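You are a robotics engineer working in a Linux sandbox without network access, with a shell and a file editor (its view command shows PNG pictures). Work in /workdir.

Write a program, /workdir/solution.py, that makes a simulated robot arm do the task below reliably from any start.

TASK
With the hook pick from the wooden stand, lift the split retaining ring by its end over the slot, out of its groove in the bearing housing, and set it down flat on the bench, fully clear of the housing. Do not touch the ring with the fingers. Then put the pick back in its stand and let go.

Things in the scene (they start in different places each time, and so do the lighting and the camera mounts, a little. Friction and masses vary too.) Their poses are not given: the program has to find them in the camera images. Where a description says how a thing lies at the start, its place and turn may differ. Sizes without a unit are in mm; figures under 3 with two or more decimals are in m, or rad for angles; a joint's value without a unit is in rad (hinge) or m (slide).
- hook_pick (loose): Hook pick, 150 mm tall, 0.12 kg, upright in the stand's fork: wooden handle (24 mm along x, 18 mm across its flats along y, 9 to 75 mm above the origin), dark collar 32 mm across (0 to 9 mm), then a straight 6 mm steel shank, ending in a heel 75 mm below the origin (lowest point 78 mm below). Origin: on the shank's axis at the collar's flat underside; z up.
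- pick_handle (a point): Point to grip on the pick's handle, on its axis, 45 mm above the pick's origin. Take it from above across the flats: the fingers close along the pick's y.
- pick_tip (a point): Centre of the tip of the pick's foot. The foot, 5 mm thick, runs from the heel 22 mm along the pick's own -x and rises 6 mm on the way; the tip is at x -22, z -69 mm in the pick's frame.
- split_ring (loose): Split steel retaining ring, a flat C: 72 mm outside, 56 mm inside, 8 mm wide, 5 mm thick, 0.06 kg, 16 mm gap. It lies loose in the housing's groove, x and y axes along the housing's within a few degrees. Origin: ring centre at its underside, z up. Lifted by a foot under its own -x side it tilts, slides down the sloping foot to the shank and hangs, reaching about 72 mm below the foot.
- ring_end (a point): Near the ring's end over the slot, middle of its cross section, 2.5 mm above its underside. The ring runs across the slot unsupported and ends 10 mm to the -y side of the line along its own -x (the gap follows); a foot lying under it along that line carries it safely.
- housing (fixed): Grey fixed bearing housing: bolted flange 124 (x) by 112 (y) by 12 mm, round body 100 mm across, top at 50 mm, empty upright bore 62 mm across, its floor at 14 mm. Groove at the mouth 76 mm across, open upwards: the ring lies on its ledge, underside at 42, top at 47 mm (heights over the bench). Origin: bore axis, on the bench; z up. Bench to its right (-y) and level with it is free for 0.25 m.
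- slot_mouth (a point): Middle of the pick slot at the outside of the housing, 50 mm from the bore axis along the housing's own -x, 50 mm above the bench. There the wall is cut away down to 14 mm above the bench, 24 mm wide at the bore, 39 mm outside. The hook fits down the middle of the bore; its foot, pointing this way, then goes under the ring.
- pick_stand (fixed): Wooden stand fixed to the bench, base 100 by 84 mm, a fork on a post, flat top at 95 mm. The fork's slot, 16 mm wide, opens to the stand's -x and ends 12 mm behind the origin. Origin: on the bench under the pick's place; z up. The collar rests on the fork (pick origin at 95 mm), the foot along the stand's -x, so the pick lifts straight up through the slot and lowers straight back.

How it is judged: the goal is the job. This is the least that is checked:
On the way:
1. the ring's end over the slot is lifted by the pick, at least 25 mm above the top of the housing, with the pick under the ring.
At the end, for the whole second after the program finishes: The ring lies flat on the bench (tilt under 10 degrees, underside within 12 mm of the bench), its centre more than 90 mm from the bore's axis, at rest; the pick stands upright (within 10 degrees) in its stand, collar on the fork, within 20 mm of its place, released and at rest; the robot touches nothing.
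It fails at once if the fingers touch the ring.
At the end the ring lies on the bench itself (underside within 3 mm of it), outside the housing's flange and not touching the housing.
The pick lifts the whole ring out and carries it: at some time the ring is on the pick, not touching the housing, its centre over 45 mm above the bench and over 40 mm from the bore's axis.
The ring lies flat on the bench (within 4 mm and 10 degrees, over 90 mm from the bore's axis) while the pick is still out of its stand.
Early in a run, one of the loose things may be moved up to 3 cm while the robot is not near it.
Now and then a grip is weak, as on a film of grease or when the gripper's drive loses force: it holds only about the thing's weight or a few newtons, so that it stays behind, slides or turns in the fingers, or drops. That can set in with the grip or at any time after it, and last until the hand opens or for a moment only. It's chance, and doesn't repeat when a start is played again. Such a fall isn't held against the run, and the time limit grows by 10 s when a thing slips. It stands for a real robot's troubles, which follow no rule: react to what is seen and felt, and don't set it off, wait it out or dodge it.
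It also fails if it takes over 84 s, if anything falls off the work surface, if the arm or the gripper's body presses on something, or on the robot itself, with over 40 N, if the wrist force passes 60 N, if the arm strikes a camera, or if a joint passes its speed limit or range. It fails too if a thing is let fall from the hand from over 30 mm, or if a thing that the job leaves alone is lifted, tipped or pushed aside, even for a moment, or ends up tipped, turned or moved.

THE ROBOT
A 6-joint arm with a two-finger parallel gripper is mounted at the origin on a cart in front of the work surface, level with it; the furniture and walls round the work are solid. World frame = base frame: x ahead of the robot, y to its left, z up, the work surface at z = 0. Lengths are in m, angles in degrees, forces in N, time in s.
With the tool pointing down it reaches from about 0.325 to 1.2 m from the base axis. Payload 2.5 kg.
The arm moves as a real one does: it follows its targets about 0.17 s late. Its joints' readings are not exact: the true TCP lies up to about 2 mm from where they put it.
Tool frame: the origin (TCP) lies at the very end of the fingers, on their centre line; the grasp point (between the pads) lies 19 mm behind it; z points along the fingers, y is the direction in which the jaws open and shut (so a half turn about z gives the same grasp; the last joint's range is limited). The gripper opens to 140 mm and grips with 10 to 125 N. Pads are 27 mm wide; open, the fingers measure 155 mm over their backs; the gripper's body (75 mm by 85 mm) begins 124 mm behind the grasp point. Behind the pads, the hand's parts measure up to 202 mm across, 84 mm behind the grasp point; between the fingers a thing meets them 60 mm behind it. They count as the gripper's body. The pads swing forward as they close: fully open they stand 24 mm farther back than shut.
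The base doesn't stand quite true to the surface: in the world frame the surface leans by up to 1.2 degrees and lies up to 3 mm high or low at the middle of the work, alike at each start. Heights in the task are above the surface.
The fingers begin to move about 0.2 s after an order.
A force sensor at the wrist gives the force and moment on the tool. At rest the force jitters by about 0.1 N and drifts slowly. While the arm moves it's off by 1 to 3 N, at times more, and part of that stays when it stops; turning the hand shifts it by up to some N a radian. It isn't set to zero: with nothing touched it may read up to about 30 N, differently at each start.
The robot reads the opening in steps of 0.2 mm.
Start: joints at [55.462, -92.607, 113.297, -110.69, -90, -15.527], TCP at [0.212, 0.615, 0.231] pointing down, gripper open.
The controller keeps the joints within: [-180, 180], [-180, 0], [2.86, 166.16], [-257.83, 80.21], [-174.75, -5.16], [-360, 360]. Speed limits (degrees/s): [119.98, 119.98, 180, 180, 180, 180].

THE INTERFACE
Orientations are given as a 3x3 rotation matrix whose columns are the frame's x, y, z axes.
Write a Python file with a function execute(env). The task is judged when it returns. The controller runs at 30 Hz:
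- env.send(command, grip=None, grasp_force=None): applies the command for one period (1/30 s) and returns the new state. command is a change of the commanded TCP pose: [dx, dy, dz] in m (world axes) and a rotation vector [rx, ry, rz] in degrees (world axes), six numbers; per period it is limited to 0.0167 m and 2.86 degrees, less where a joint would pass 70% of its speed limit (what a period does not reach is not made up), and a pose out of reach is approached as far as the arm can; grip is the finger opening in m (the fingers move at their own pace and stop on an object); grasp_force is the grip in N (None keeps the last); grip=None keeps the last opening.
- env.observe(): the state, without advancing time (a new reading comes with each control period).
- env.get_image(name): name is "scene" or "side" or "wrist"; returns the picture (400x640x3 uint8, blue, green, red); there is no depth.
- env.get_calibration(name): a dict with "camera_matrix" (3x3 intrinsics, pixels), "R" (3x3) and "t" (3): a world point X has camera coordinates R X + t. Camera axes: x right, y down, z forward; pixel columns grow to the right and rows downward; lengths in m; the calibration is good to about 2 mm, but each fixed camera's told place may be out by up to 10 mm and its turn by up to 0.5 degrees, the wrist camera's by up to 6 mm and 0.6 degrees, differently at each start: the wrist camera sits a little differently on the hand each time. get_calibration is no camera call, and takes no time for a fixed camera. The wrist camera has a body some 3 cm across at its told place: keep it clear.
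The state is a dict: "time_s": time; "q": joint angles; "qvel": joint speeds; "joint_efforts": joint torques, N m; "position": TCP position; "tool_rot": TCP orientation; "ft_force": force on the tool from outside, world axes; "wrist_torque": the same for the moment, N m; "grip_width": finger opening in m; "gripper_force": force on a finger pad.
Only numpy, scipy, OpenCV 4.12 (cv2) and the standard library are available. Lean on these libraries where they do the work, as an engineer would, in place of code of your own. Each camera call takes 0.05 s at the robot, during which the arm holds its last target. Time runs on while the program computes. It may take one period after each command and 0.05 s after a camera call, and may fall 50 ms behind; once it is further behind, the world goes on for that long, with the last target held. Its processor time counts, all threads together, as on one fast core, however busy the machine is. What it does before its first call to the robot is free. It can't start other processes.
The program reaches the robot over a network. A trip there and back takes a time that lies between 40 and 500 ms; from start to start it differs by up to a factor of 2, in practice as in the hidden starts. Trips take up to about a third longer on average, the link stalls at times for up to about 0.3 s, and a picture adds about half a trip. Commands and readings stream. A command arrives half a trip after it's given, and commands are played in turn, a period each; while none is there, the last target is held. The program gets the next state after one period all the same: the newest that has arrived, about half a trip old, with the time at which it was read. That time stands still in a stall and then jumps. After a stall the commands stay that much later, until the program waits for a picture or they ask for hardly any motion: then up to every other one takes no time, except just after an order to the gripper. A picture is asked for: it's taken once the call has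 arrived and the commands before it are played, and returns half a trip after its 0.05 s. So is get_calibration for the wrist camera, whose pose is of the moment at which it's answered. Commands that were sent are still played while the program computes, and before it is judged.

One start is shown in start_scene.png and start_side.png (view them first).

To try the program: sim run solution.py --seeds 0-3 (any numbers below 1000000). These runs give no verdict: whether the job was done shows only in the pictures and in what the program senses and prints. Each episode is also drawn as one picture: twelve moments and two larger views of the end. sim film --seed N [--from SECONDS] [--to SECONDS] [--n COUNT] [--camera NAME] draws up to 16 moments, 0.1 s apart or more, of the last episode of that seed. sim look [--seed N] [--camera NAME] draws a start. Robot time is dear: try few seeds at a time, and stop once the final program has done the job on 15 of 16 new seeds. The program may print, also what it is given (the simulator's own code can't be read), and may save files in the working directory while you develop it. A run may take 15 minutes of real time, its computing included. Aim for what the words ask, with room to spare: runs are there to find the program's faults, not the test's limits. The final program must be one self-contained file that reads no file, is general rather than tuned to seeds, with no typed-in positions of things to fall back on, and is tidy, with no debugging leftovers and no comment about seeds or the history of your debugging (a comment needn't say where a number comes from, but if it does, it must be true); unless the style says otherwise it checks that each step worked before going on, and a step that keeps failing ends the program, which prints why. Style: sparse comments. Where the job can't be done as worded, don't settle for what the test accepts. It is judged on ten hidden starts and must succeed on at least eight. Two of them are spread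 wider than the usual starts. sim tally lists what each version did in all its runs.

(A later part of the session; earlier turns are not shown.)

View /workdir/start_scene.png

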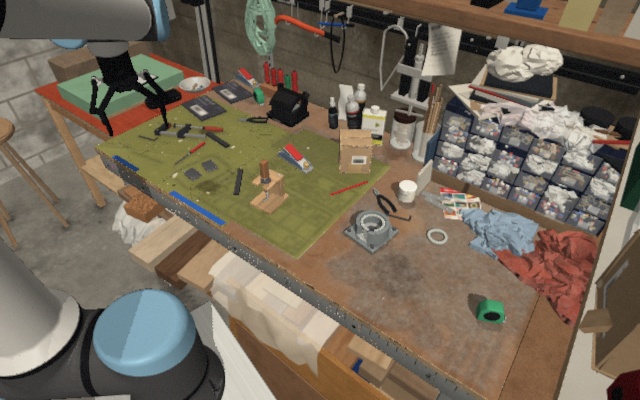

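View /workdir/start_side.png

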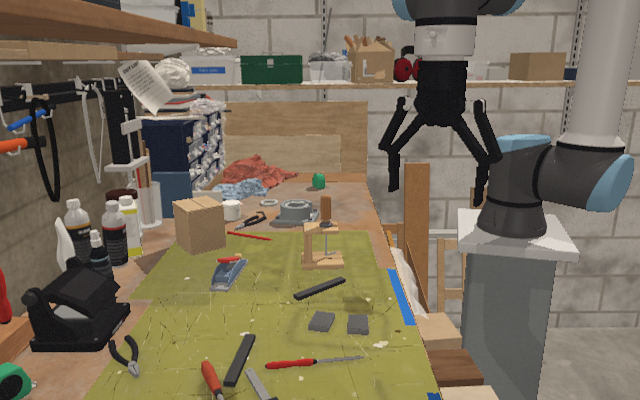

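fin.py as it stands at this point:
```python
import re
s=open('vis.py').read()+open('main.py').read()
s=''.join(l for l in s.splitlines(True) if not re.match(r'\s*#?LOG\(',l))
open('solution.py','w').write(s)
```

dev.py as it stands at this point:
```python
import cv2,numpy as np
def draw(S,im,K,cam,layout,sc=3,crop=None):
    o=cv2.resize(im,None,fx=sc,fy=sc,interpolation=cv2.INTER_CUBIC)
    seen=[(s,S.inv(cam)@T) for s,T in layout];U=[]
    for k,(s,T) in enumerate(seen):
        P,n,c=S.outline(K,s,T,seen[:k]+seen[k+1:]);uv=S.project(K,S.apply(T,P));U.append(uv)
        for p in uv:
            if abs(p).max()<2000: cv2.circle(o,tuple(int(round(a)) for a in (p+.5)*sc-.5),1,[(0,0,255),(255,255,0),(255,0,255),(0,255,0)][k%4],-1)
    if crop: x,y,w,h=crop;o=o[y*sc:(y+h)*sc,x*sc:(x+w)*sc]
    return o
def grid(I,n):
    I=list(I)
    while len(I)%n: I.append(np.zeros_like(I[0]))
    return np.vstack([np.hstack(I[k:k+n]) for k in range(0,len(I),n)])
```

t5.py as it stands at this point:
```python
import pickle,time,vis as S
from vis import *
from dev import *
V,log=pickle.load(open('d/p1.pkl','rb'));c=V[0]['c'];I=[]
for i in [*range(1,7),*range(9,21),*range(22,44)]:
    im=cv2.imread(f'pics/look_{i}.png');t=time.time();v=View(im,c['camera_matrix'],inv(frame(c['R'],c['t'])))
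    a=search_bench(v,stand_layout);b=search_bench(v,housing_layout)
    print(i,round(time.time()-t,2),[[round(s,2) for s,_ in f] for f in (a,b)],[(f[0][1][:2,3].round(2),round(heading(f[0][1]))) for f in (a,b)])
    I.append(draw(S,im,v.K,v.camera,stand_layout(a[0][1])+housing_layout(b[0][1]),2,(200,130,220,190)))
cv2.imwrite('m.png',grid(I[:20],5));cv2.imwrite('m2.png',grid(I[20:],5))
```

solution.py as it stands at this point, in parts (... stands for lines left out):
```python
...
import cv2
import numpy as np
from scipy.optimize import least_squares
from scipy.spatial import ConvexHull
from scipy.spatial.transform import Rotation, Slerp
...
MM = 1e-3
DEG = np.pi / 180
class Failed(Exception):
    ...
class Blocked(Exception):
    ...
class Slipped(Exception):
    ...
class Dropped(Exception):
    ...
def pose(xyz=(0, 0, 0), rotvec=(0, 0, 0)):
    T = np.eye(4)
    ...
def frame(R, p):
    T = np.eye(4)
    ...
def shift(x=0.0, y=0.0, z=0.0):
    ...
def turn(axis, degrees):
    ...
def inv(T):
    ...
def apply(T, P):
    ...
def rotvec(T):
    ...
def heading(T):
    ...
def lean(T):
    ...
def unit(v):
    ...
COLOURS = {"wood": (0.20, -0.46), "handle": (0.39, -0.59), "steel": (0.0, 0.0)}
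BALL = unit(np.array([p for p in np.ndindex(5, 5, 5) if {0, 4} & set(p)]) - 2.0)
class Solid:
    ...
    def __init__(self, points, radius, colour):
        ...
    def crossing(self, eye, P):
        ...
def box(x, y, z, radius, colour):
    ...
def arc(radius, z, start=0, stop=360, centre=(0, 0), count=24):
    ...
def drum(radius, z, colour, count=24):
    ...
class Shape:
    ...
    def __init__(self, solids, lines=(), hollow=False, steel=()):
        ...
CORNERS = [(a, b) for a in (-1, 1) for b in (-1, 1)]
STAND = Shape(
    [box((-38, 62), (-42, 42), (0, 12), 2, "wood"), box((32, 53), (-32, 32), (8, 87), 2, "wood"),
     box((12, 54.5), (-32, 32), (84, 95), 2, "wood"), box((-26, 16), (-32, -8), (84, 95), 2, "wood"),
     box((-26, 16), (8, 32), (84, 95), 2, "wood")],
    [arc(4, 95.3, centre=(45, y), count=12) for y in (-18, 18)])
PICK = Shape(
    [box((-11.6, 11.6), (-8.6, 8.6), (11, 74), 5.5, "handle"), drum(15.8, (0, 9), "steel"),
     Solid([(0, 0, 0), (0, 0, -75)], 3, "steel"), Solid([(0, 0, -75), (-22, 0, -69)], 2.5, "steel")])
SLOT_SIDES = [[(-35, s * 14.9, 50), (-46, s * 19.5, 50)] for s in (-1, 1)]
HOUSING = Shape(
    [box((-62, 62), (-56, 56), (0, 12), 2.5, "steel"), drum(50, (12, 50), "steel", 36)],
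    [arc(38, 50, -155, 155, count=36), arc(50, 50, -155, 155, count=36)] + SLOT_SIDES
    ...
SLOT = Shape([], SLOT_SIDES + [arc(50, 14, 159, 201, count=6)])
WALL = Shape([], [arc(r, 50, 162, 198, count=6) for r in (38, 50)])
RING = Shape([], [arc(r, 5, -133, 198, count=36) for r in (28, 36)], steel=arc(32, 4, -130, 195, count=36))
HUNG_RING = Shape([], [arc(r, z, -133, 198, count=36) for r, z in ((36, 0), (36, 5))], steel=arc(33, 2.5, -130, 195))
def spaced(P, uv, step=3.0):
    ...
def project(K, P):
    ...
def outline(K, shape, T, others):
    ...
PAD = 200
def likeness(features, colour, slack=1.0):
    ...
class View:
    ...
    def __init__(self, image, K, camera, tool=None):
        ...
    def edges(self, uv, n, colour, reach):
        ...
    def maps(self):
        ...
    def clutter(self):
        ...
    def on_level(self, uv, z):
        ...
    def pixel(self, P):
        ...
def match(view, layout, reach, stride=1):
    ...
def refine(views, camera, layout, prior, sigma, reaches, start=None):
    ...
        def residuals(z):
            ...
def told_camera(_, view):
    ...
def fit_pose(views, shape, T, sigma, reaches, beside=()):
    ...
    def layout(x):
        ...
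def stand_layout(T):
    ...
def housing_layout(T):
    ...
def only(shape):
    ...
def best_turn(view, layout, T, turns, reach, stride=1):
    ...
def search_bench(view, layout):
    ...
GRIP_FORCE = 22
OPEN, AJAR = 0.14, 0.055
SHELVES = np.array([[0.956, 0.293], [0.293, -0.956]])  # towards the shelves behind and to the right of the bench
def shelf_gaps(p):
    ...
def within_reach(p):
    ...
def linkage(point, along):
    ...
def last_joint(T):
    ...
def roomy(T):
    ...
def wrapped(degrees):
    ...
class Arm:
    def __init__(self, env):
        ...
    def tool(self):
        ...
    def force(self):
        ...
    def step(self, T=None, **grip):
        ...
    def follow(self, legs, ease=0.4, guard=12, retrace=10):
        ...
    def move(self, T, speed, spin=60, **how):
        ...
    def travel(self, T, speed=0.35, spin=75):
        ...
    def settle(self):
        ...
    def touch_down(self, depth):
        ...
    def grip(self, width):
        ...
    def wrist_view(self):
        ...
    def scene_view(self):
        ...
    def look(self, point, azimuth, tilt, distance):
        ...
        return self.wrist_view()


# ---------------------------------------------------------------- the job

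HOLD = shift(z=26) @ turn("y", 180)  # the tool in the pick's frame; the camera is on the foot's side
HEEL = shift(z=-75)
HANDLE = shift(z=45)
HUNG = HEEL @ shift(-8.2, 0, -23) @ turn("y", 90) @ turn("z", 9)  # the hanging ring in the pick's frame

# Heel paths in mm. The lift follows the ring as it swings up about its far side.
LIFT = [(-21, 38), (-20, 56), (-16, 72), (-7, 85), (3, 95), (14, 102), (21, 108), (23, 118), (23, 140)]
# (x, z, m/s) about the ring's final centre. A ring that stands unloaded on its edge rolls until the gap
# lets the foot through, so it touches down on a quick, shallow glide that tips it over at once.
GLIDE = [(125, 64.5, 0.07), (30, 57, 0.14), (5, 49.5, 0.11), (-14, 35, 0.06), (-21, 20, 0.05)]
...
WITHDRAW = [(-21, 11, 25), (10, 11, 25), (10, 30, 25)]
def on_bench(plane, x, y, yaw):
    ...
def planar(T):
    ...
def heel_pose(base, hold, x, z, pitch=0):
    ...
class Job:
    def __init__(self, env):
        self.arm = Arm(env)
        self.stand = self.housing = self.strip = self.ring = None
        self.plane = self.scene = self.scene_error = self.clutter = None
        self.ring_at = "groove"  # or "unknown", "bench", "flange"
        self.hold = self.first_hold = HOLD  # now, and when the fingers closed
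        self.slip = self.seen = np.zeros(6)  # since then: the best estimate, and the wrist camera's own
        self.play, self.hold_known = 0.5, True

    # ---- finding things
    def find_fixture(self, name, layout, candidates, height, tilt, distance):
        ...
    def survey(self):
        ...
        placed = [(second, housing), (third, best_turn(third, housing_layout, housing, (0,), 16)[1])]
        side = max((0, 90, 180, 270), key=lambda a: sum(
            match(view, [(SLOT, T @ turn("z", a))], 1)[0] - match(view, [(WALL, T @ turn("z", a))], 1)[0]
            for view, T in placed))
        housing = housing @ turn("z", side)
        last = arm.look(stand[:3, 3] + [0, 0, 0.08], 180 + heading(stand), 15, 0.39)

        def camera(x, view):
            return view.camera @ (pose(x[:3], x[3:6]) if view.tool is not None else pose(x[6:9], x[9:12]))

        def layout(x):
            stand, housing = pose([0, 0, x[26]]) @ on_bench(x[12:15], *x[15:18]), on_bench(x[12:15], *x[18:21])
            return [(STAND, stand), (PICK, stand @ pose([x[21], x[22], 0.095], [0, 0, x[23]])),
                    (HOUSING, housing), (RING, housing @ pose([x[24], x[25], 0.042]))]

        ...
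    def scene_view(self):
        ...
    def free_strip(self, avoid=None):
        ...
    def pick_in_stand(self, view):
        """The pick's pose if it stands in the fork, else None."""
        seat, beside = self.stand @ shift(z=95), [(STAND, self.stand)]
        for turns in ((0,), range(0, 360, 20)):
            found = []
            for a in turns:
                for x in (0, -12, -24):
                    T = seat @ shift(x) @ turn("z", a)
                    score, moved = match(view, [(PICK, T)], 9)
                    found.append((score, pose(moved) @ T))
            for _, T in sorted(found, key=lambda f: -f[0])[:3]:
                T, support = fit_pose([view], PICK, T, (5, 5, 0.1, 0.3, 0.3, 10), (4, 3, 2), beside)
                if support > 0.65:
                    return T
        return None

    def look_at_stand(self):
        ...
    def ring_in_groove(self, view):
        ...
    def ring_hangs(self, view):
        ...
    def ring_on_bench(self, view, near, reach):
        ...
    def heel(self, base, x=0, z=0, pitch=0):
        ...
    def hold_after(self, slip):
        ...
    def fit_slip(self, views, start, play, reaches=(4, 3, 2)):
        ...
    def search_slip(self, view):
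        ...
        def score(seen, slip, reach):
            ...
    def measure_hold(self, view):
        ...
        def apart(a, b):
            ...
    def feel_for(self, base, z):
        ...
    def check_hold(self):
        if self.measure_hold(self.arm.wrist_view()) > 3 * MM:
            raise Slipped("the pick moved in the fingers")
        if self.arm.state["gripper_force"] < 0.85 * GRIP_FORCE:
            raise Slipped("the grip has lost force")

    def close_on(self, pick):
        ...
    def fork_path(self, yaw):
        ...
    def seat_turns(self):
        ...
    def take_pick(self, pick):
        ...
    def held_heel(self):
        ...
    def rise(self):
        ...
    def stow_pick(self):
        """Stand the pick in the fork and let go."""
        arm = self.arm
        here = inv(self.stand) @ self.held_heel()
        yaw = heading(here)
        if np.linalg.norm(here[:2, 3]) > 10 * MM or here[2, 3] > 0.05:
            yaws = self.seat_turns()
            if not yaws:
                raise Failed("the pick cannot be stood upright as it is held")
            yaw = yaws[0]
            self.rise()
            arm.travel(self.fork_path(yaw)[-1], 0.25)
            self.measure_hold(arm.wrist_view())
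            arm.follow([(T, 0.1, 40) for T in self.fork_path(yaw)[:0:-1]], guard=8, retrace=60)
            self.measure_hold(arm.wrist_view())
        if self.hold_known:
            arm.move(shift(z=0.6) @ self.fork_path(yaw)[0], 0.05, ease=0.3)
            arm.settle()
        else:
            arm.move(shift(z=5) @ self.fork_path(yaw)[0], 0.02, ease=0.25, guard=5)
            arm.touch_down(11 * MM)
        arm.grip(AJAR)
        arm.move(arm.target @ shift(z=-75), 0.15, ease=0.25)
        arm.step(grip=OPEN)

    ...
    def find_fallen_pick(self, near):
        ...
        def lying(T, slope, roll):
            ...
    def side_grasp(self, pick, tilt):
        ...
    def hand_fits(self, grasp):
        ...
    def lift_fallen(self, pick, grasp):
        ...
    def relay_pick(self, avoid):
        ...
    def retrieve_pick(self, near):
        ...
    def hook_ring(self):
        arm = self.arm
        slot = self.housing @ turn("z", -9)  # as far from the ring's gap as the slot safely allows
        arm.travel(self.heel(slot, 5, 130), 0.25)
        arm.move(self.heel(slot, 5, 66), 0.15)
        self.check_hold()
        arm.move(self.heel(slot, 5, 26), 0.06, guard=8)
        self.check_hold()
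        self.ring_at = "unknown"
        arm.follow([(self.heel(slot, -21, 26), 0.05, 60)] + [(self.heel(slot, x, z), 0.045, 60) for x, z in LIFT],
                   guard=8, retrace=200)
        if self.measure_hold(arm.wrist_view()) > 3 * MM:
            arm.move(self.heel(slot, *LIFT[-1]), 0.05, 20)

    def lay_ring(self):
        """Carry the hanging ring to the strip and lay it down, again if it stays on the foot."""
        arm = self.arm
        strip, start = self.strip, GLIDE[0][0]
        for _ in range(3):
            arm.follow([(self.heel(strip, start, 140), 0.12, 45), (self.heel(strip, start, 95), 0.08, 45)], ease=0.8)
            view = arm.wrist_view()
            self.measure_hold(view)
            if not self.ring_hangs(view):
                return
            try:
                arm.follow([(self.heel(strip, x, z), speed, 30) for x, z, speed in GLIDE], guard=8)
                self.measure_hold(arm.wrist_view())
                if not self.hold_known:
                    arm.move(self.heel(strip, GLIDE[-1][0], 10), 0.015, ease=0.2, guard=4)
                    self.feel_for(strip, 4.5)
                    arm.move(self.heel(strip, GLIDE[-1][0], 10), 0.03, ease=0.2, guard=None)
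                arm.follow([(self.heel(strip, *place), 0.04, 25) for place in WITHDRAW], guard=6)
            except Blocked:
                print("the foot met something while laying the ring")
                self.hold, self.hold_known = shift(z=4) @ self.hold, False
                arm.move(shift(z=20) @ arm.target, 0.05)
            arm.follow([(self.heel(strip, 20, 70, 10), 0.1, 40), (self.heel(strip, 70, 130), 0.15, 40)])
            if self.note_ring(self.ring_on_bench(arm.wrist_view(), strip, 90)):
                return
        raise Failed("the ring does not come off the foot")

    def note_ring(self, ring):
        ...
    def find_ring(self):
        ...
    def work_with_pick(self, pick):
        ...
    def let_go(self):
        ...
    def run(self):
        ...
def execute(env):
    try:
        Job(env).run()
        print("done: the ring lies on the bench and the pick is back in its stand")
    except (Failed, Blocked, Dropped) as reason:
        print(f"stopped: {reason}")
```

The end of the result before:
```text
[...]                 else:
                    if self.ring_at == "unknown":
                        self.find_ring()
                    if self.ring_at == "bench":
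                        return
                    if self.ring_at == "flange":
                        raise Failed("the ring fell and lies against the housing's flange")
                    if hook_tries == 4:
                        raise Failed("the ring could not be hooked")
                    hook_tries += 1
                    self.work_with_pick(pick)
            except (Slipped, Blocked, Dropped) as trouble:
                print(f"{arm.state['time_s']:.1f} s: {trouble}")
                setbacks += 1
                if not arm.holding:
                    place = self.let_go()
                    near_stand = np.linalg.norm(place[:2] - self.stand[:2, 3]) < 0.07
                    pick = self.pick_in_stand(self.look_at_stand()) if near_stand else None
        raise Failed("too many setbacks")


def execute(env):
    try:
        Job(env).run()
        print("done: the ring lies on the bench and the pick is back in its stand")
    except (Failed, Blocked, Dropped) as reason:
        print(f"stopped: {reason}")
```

```bash
cd /workdir; python3 - <<'E'
s=open('main.py').read()
def rep(a,b):
    global s
    assert a in s,a
    s=s.replace(a,b)
rep("HANDLE = shift(z=45)\n","")
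rep("for turns in ((0,), range(0, 360, 20)):","for turns in ((self.seat_turn,), range(0, 360, 20)):")
rep("        self.play, self.hold_known = 0.5, True\n\n","        self.play, self.hold_known, self.seat_turn = 0.5, True, 0\n\n")
rep("        if self.hold_known:\n            arm.move(shift(z=0.6)","        self.seat_turn = yaw\n        if self.hold_known:\n            arm.move(shift(z=0.6)")
rep("self.hold, self.hold_known = shift(z=4) @ self.hold, False","self.hold, self.hold_known = shift(z=4) @ self.hold, False  # it must sit lower than thought")
rep('''        def camera(x, view):''','''        # x: errors of wrist and scene camera (6 each), plane (3), stand (3), housing (3), pick (3), ring (2),
        # and the stand's height over the plane.
        def camera(x, view):''')
rep('''            stand, housing = pose([0, 0, x[26]]) @ on_bench(x[12:15], *x[15:18]), on_bench(x[12:15], *x[18:21])
''','''            stand = pose([0, 0, x[26]]) @ on_bench(x[12:15], *x[15:18])
            housing = on_bench(x[12:15], *x[18:21])
''')
rep('''        Job(env).run()
        print("done: the ring lies on the bench and the pick is back in its stand")
''','''        job = Job(env)
        job.run()
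        distance = np.linalg.norm((job.ring - job.housing)[:2, 3]) / MM
        print(f"done: the ring lies on the bench {distance:.0f} mm from the bore's axis, the pick is in its stand")
''')
rep("        \"\"\"Carry the hanging ring to the strip and lay it down, again if it stays on the foot.\"\"\"","        \"\"\"Carry the hanging ring to the strip and lay it down; repeats if it stays on the foot.\"\"\"")
rep("# as far from the ring's gap as the slot safely allows","# keeps the foot well away from the ring's gap")
open('main.py','w').write(s)
E
python3 fin.py; awk 'length>120' solution.py; cat > t11.py <<'E'
from solution import *
from dev import *
import pickle,time
V,L,J=pickle.load(open('d/r26.pkl','rb'));print('pad force',np.percentile([s['gripper_force'] for s in L if .017<s['grip_width']<.0178 and s['time_s']>58],[5,50,95]))
c=pickle.load(open('d/p1.pkl','rb'))[0][0]['c'];P=[]
for i in [*range(1,7),*range(9,21),*range(22,44)]:
    v=View(cv2.imread(f'pics/look_{i}.png'),c['camera_matrix'],inv(frame(c['R'],c['t'])))
    a=search_bench(v,stand_layout)[0];b=search_bench(v,housing_layout)[0];P.append([*planar(a),*planar(b),match(v,stand_layout(a),1)[0],match(v,housing_layout(b),1)[0]])
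print(np.min(P,0).round(2),np.max(P,0).round(2))
j=Job.__new__(Job);j.plane=J['plane'];j.stand=on_bench(j.plane,.5,.42,0);v=V[5];j.scene=View(v['im'],v['c']['camera_matrix'],inv(frame(v['c']['R'],v['c']['t'])));j.clutter=j.scene.clutter()
o=cv2.resize(v['im'],None,fx=3,fy=3)
for x,y in ((.46,-.05),(.52,-.16),(.62,-.18),(.76,-.14),(.78,.05),(.74,.18),(.44,.16)):
    j.housing=on_bench(j.plane,x,y,0);t=time.time()
    try: T=j.free_strip();print(x,y,(T-j.housing)[:2,3].round(2),round(heading(T)),round(time.time()-t,2))
    except Failed as e: print(x,y,e)
E
python3 t11.py
```

```text
        last = min((a for a in last_joint(T) + np.array([-360, 0, 360]) if -345 < a < 100), key=lambda a: abs(a - first))
pad force [24.35678311 24.44683716 24.49499461]
[ 0.42  0.25 -0.21  0.49 -0.08 -0.84  0.47  0.55] [0.65 0.45 0.21 0.73 0.13 0.63 0.58 0.65]
0.46 -0.05 [ 0.09 -0.15] 0 0.11
0.52 -0.16 [ 0.04 -0.14] 15 0.1
0.62 -0.18 [-0.14  0.04] 75 0.12
0.76 -0.14 [-0.2  -0.12] -15 0.1
0.78 0.05 [-0.12 -0.2 ] -60 0.11
0.74 0.18 [-0.06 -0.22] -105 0.1
0.44 0.16 [ 0.06 -0.22] -60 0.11
```

```bash
cd /workdir; python3 - <<'E'
s=open('main.py').read()
s=s.replace('''        last = min((a for a in last_joint(T) + np.array([-360, 0, 360]) if -345 < a < 100), key=lambda a: abs(a - first))
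''','''        ends = [a for a in last_joint(T) + np.array([-360, 0, 360]) if -345 < a < 100]
        last = min(ends, key=lambda a: abs(a - first))
''').replace("0.85 * GRIP_FORCE","0.9 * GRIP_FORCE")
open('main.py','w').write(s)
E
python3 fin.py; sim run solution.py --seeds 100-107
```

```text
seed 100: ran (43.59 s, 1.54 s of it while the program computed)
  peaks (forces smoothed over 0.04 s; joint_speed as a share of its limit): {'wrist_N': 2.61, 'joint_speed': 0.43}
  printed:
    done: the ring lies on the bench 172 mm from the bore's axis, the pick is in its stand
seed 101: ran (44.32 s, 1.73 s of it while the program computed)
  peaks (forces smoothed over 0.04 s; joint_speed as a share of its limit): {'wrist_N': 3.13, 'joint_speed': 0.47}
  printed:
    done: the ring lies on the bench 169 mm from the bore's axis, the pick is in its stand
seed 102: ran (45.08 s, 1.69 s of it while the program computed)
  peaks (forces smoothed over 0.04 s; joint_speed as a share of its limit): {'wrist_N': 2.89, 'joint_speed': 0.43}
  printed:
    done: the ring lies on the bench 142 mm from the bore's axis, the pick is in its stand
seed 103: ran (44.85 s, 1.55 s of it while the program computed)
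  peaks (forces smoothed over 0.04 s; joint_speed as a share of its limit): {'wrist_N': 2.13, 'joint_speed': 0.42}
  printed:
    done: the ring lies on the bench 142 mm from the bore's axis, the pick is in its stand
seed 104: ran (42.26 s, 1.62 s of it while the program computed)
  peaks (forces smoothed over 0.04 s; joint_speed as a share of its limit): {'wrist_N': 2.24, 'joint_speed': 0.43}
  printed:
    done: the ring lies on the bench 172 mm from the bore's axis, the pick is in its stand
seed 105: ran (44.09 s, 1.85 s of it while the program computed)
  peaks (forces smoothed over 0.04 s; joint_speed as a share of its limit): {'wrist_N': 2.33, 'joint_speed': 0.43}
  printed:
    done: the ring lies on the bench 170 mm from the bore's axis, the pick is in its stand
seed 106: ran (50.43 s, 2.79 s of it while the program computed)
  peaks (forces smoothed over 0.04 s; joint_speed as a share of its limit): {'wrist_N': 5.41, 'joint_speed': 0.48}
  printed:
    done: the ring lies on the bench 231 mm from the bore's axis, the pick is in its stand
seed 107: ran (43.63 s, 1.87 s of it while the program computed)
  peaks (forces smoothed over 0.04 s; joint_speed as a share of its limit): {'wrist_N': 2.28, 'joint_speed': 0.5}
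  printed:
    done: the ring lies on the bench 142 mm from the bore's axis, the pick is in its stand
seed 100 drawn, picture: /workdir/pics/film_36_100.png
seed 101 drawn, picture: /workdir/pics/film_36_101.png
seed 102 drawn, picture: /workdir/pics/film_36_102.png
seed 103 drawn, picture: /workdir/pics/film_36_103.png
seed 104 drawn, picture: /workdir/pics/film_36_104.png
seed 105 drawn, picture: /workdir/pics/film_36_105.png
seed 106 drawn, picture: /workdir/pics/film_36_106.png
seed 107 drawn, picture: /workdir/pics/film_36_107.png
8 run
```

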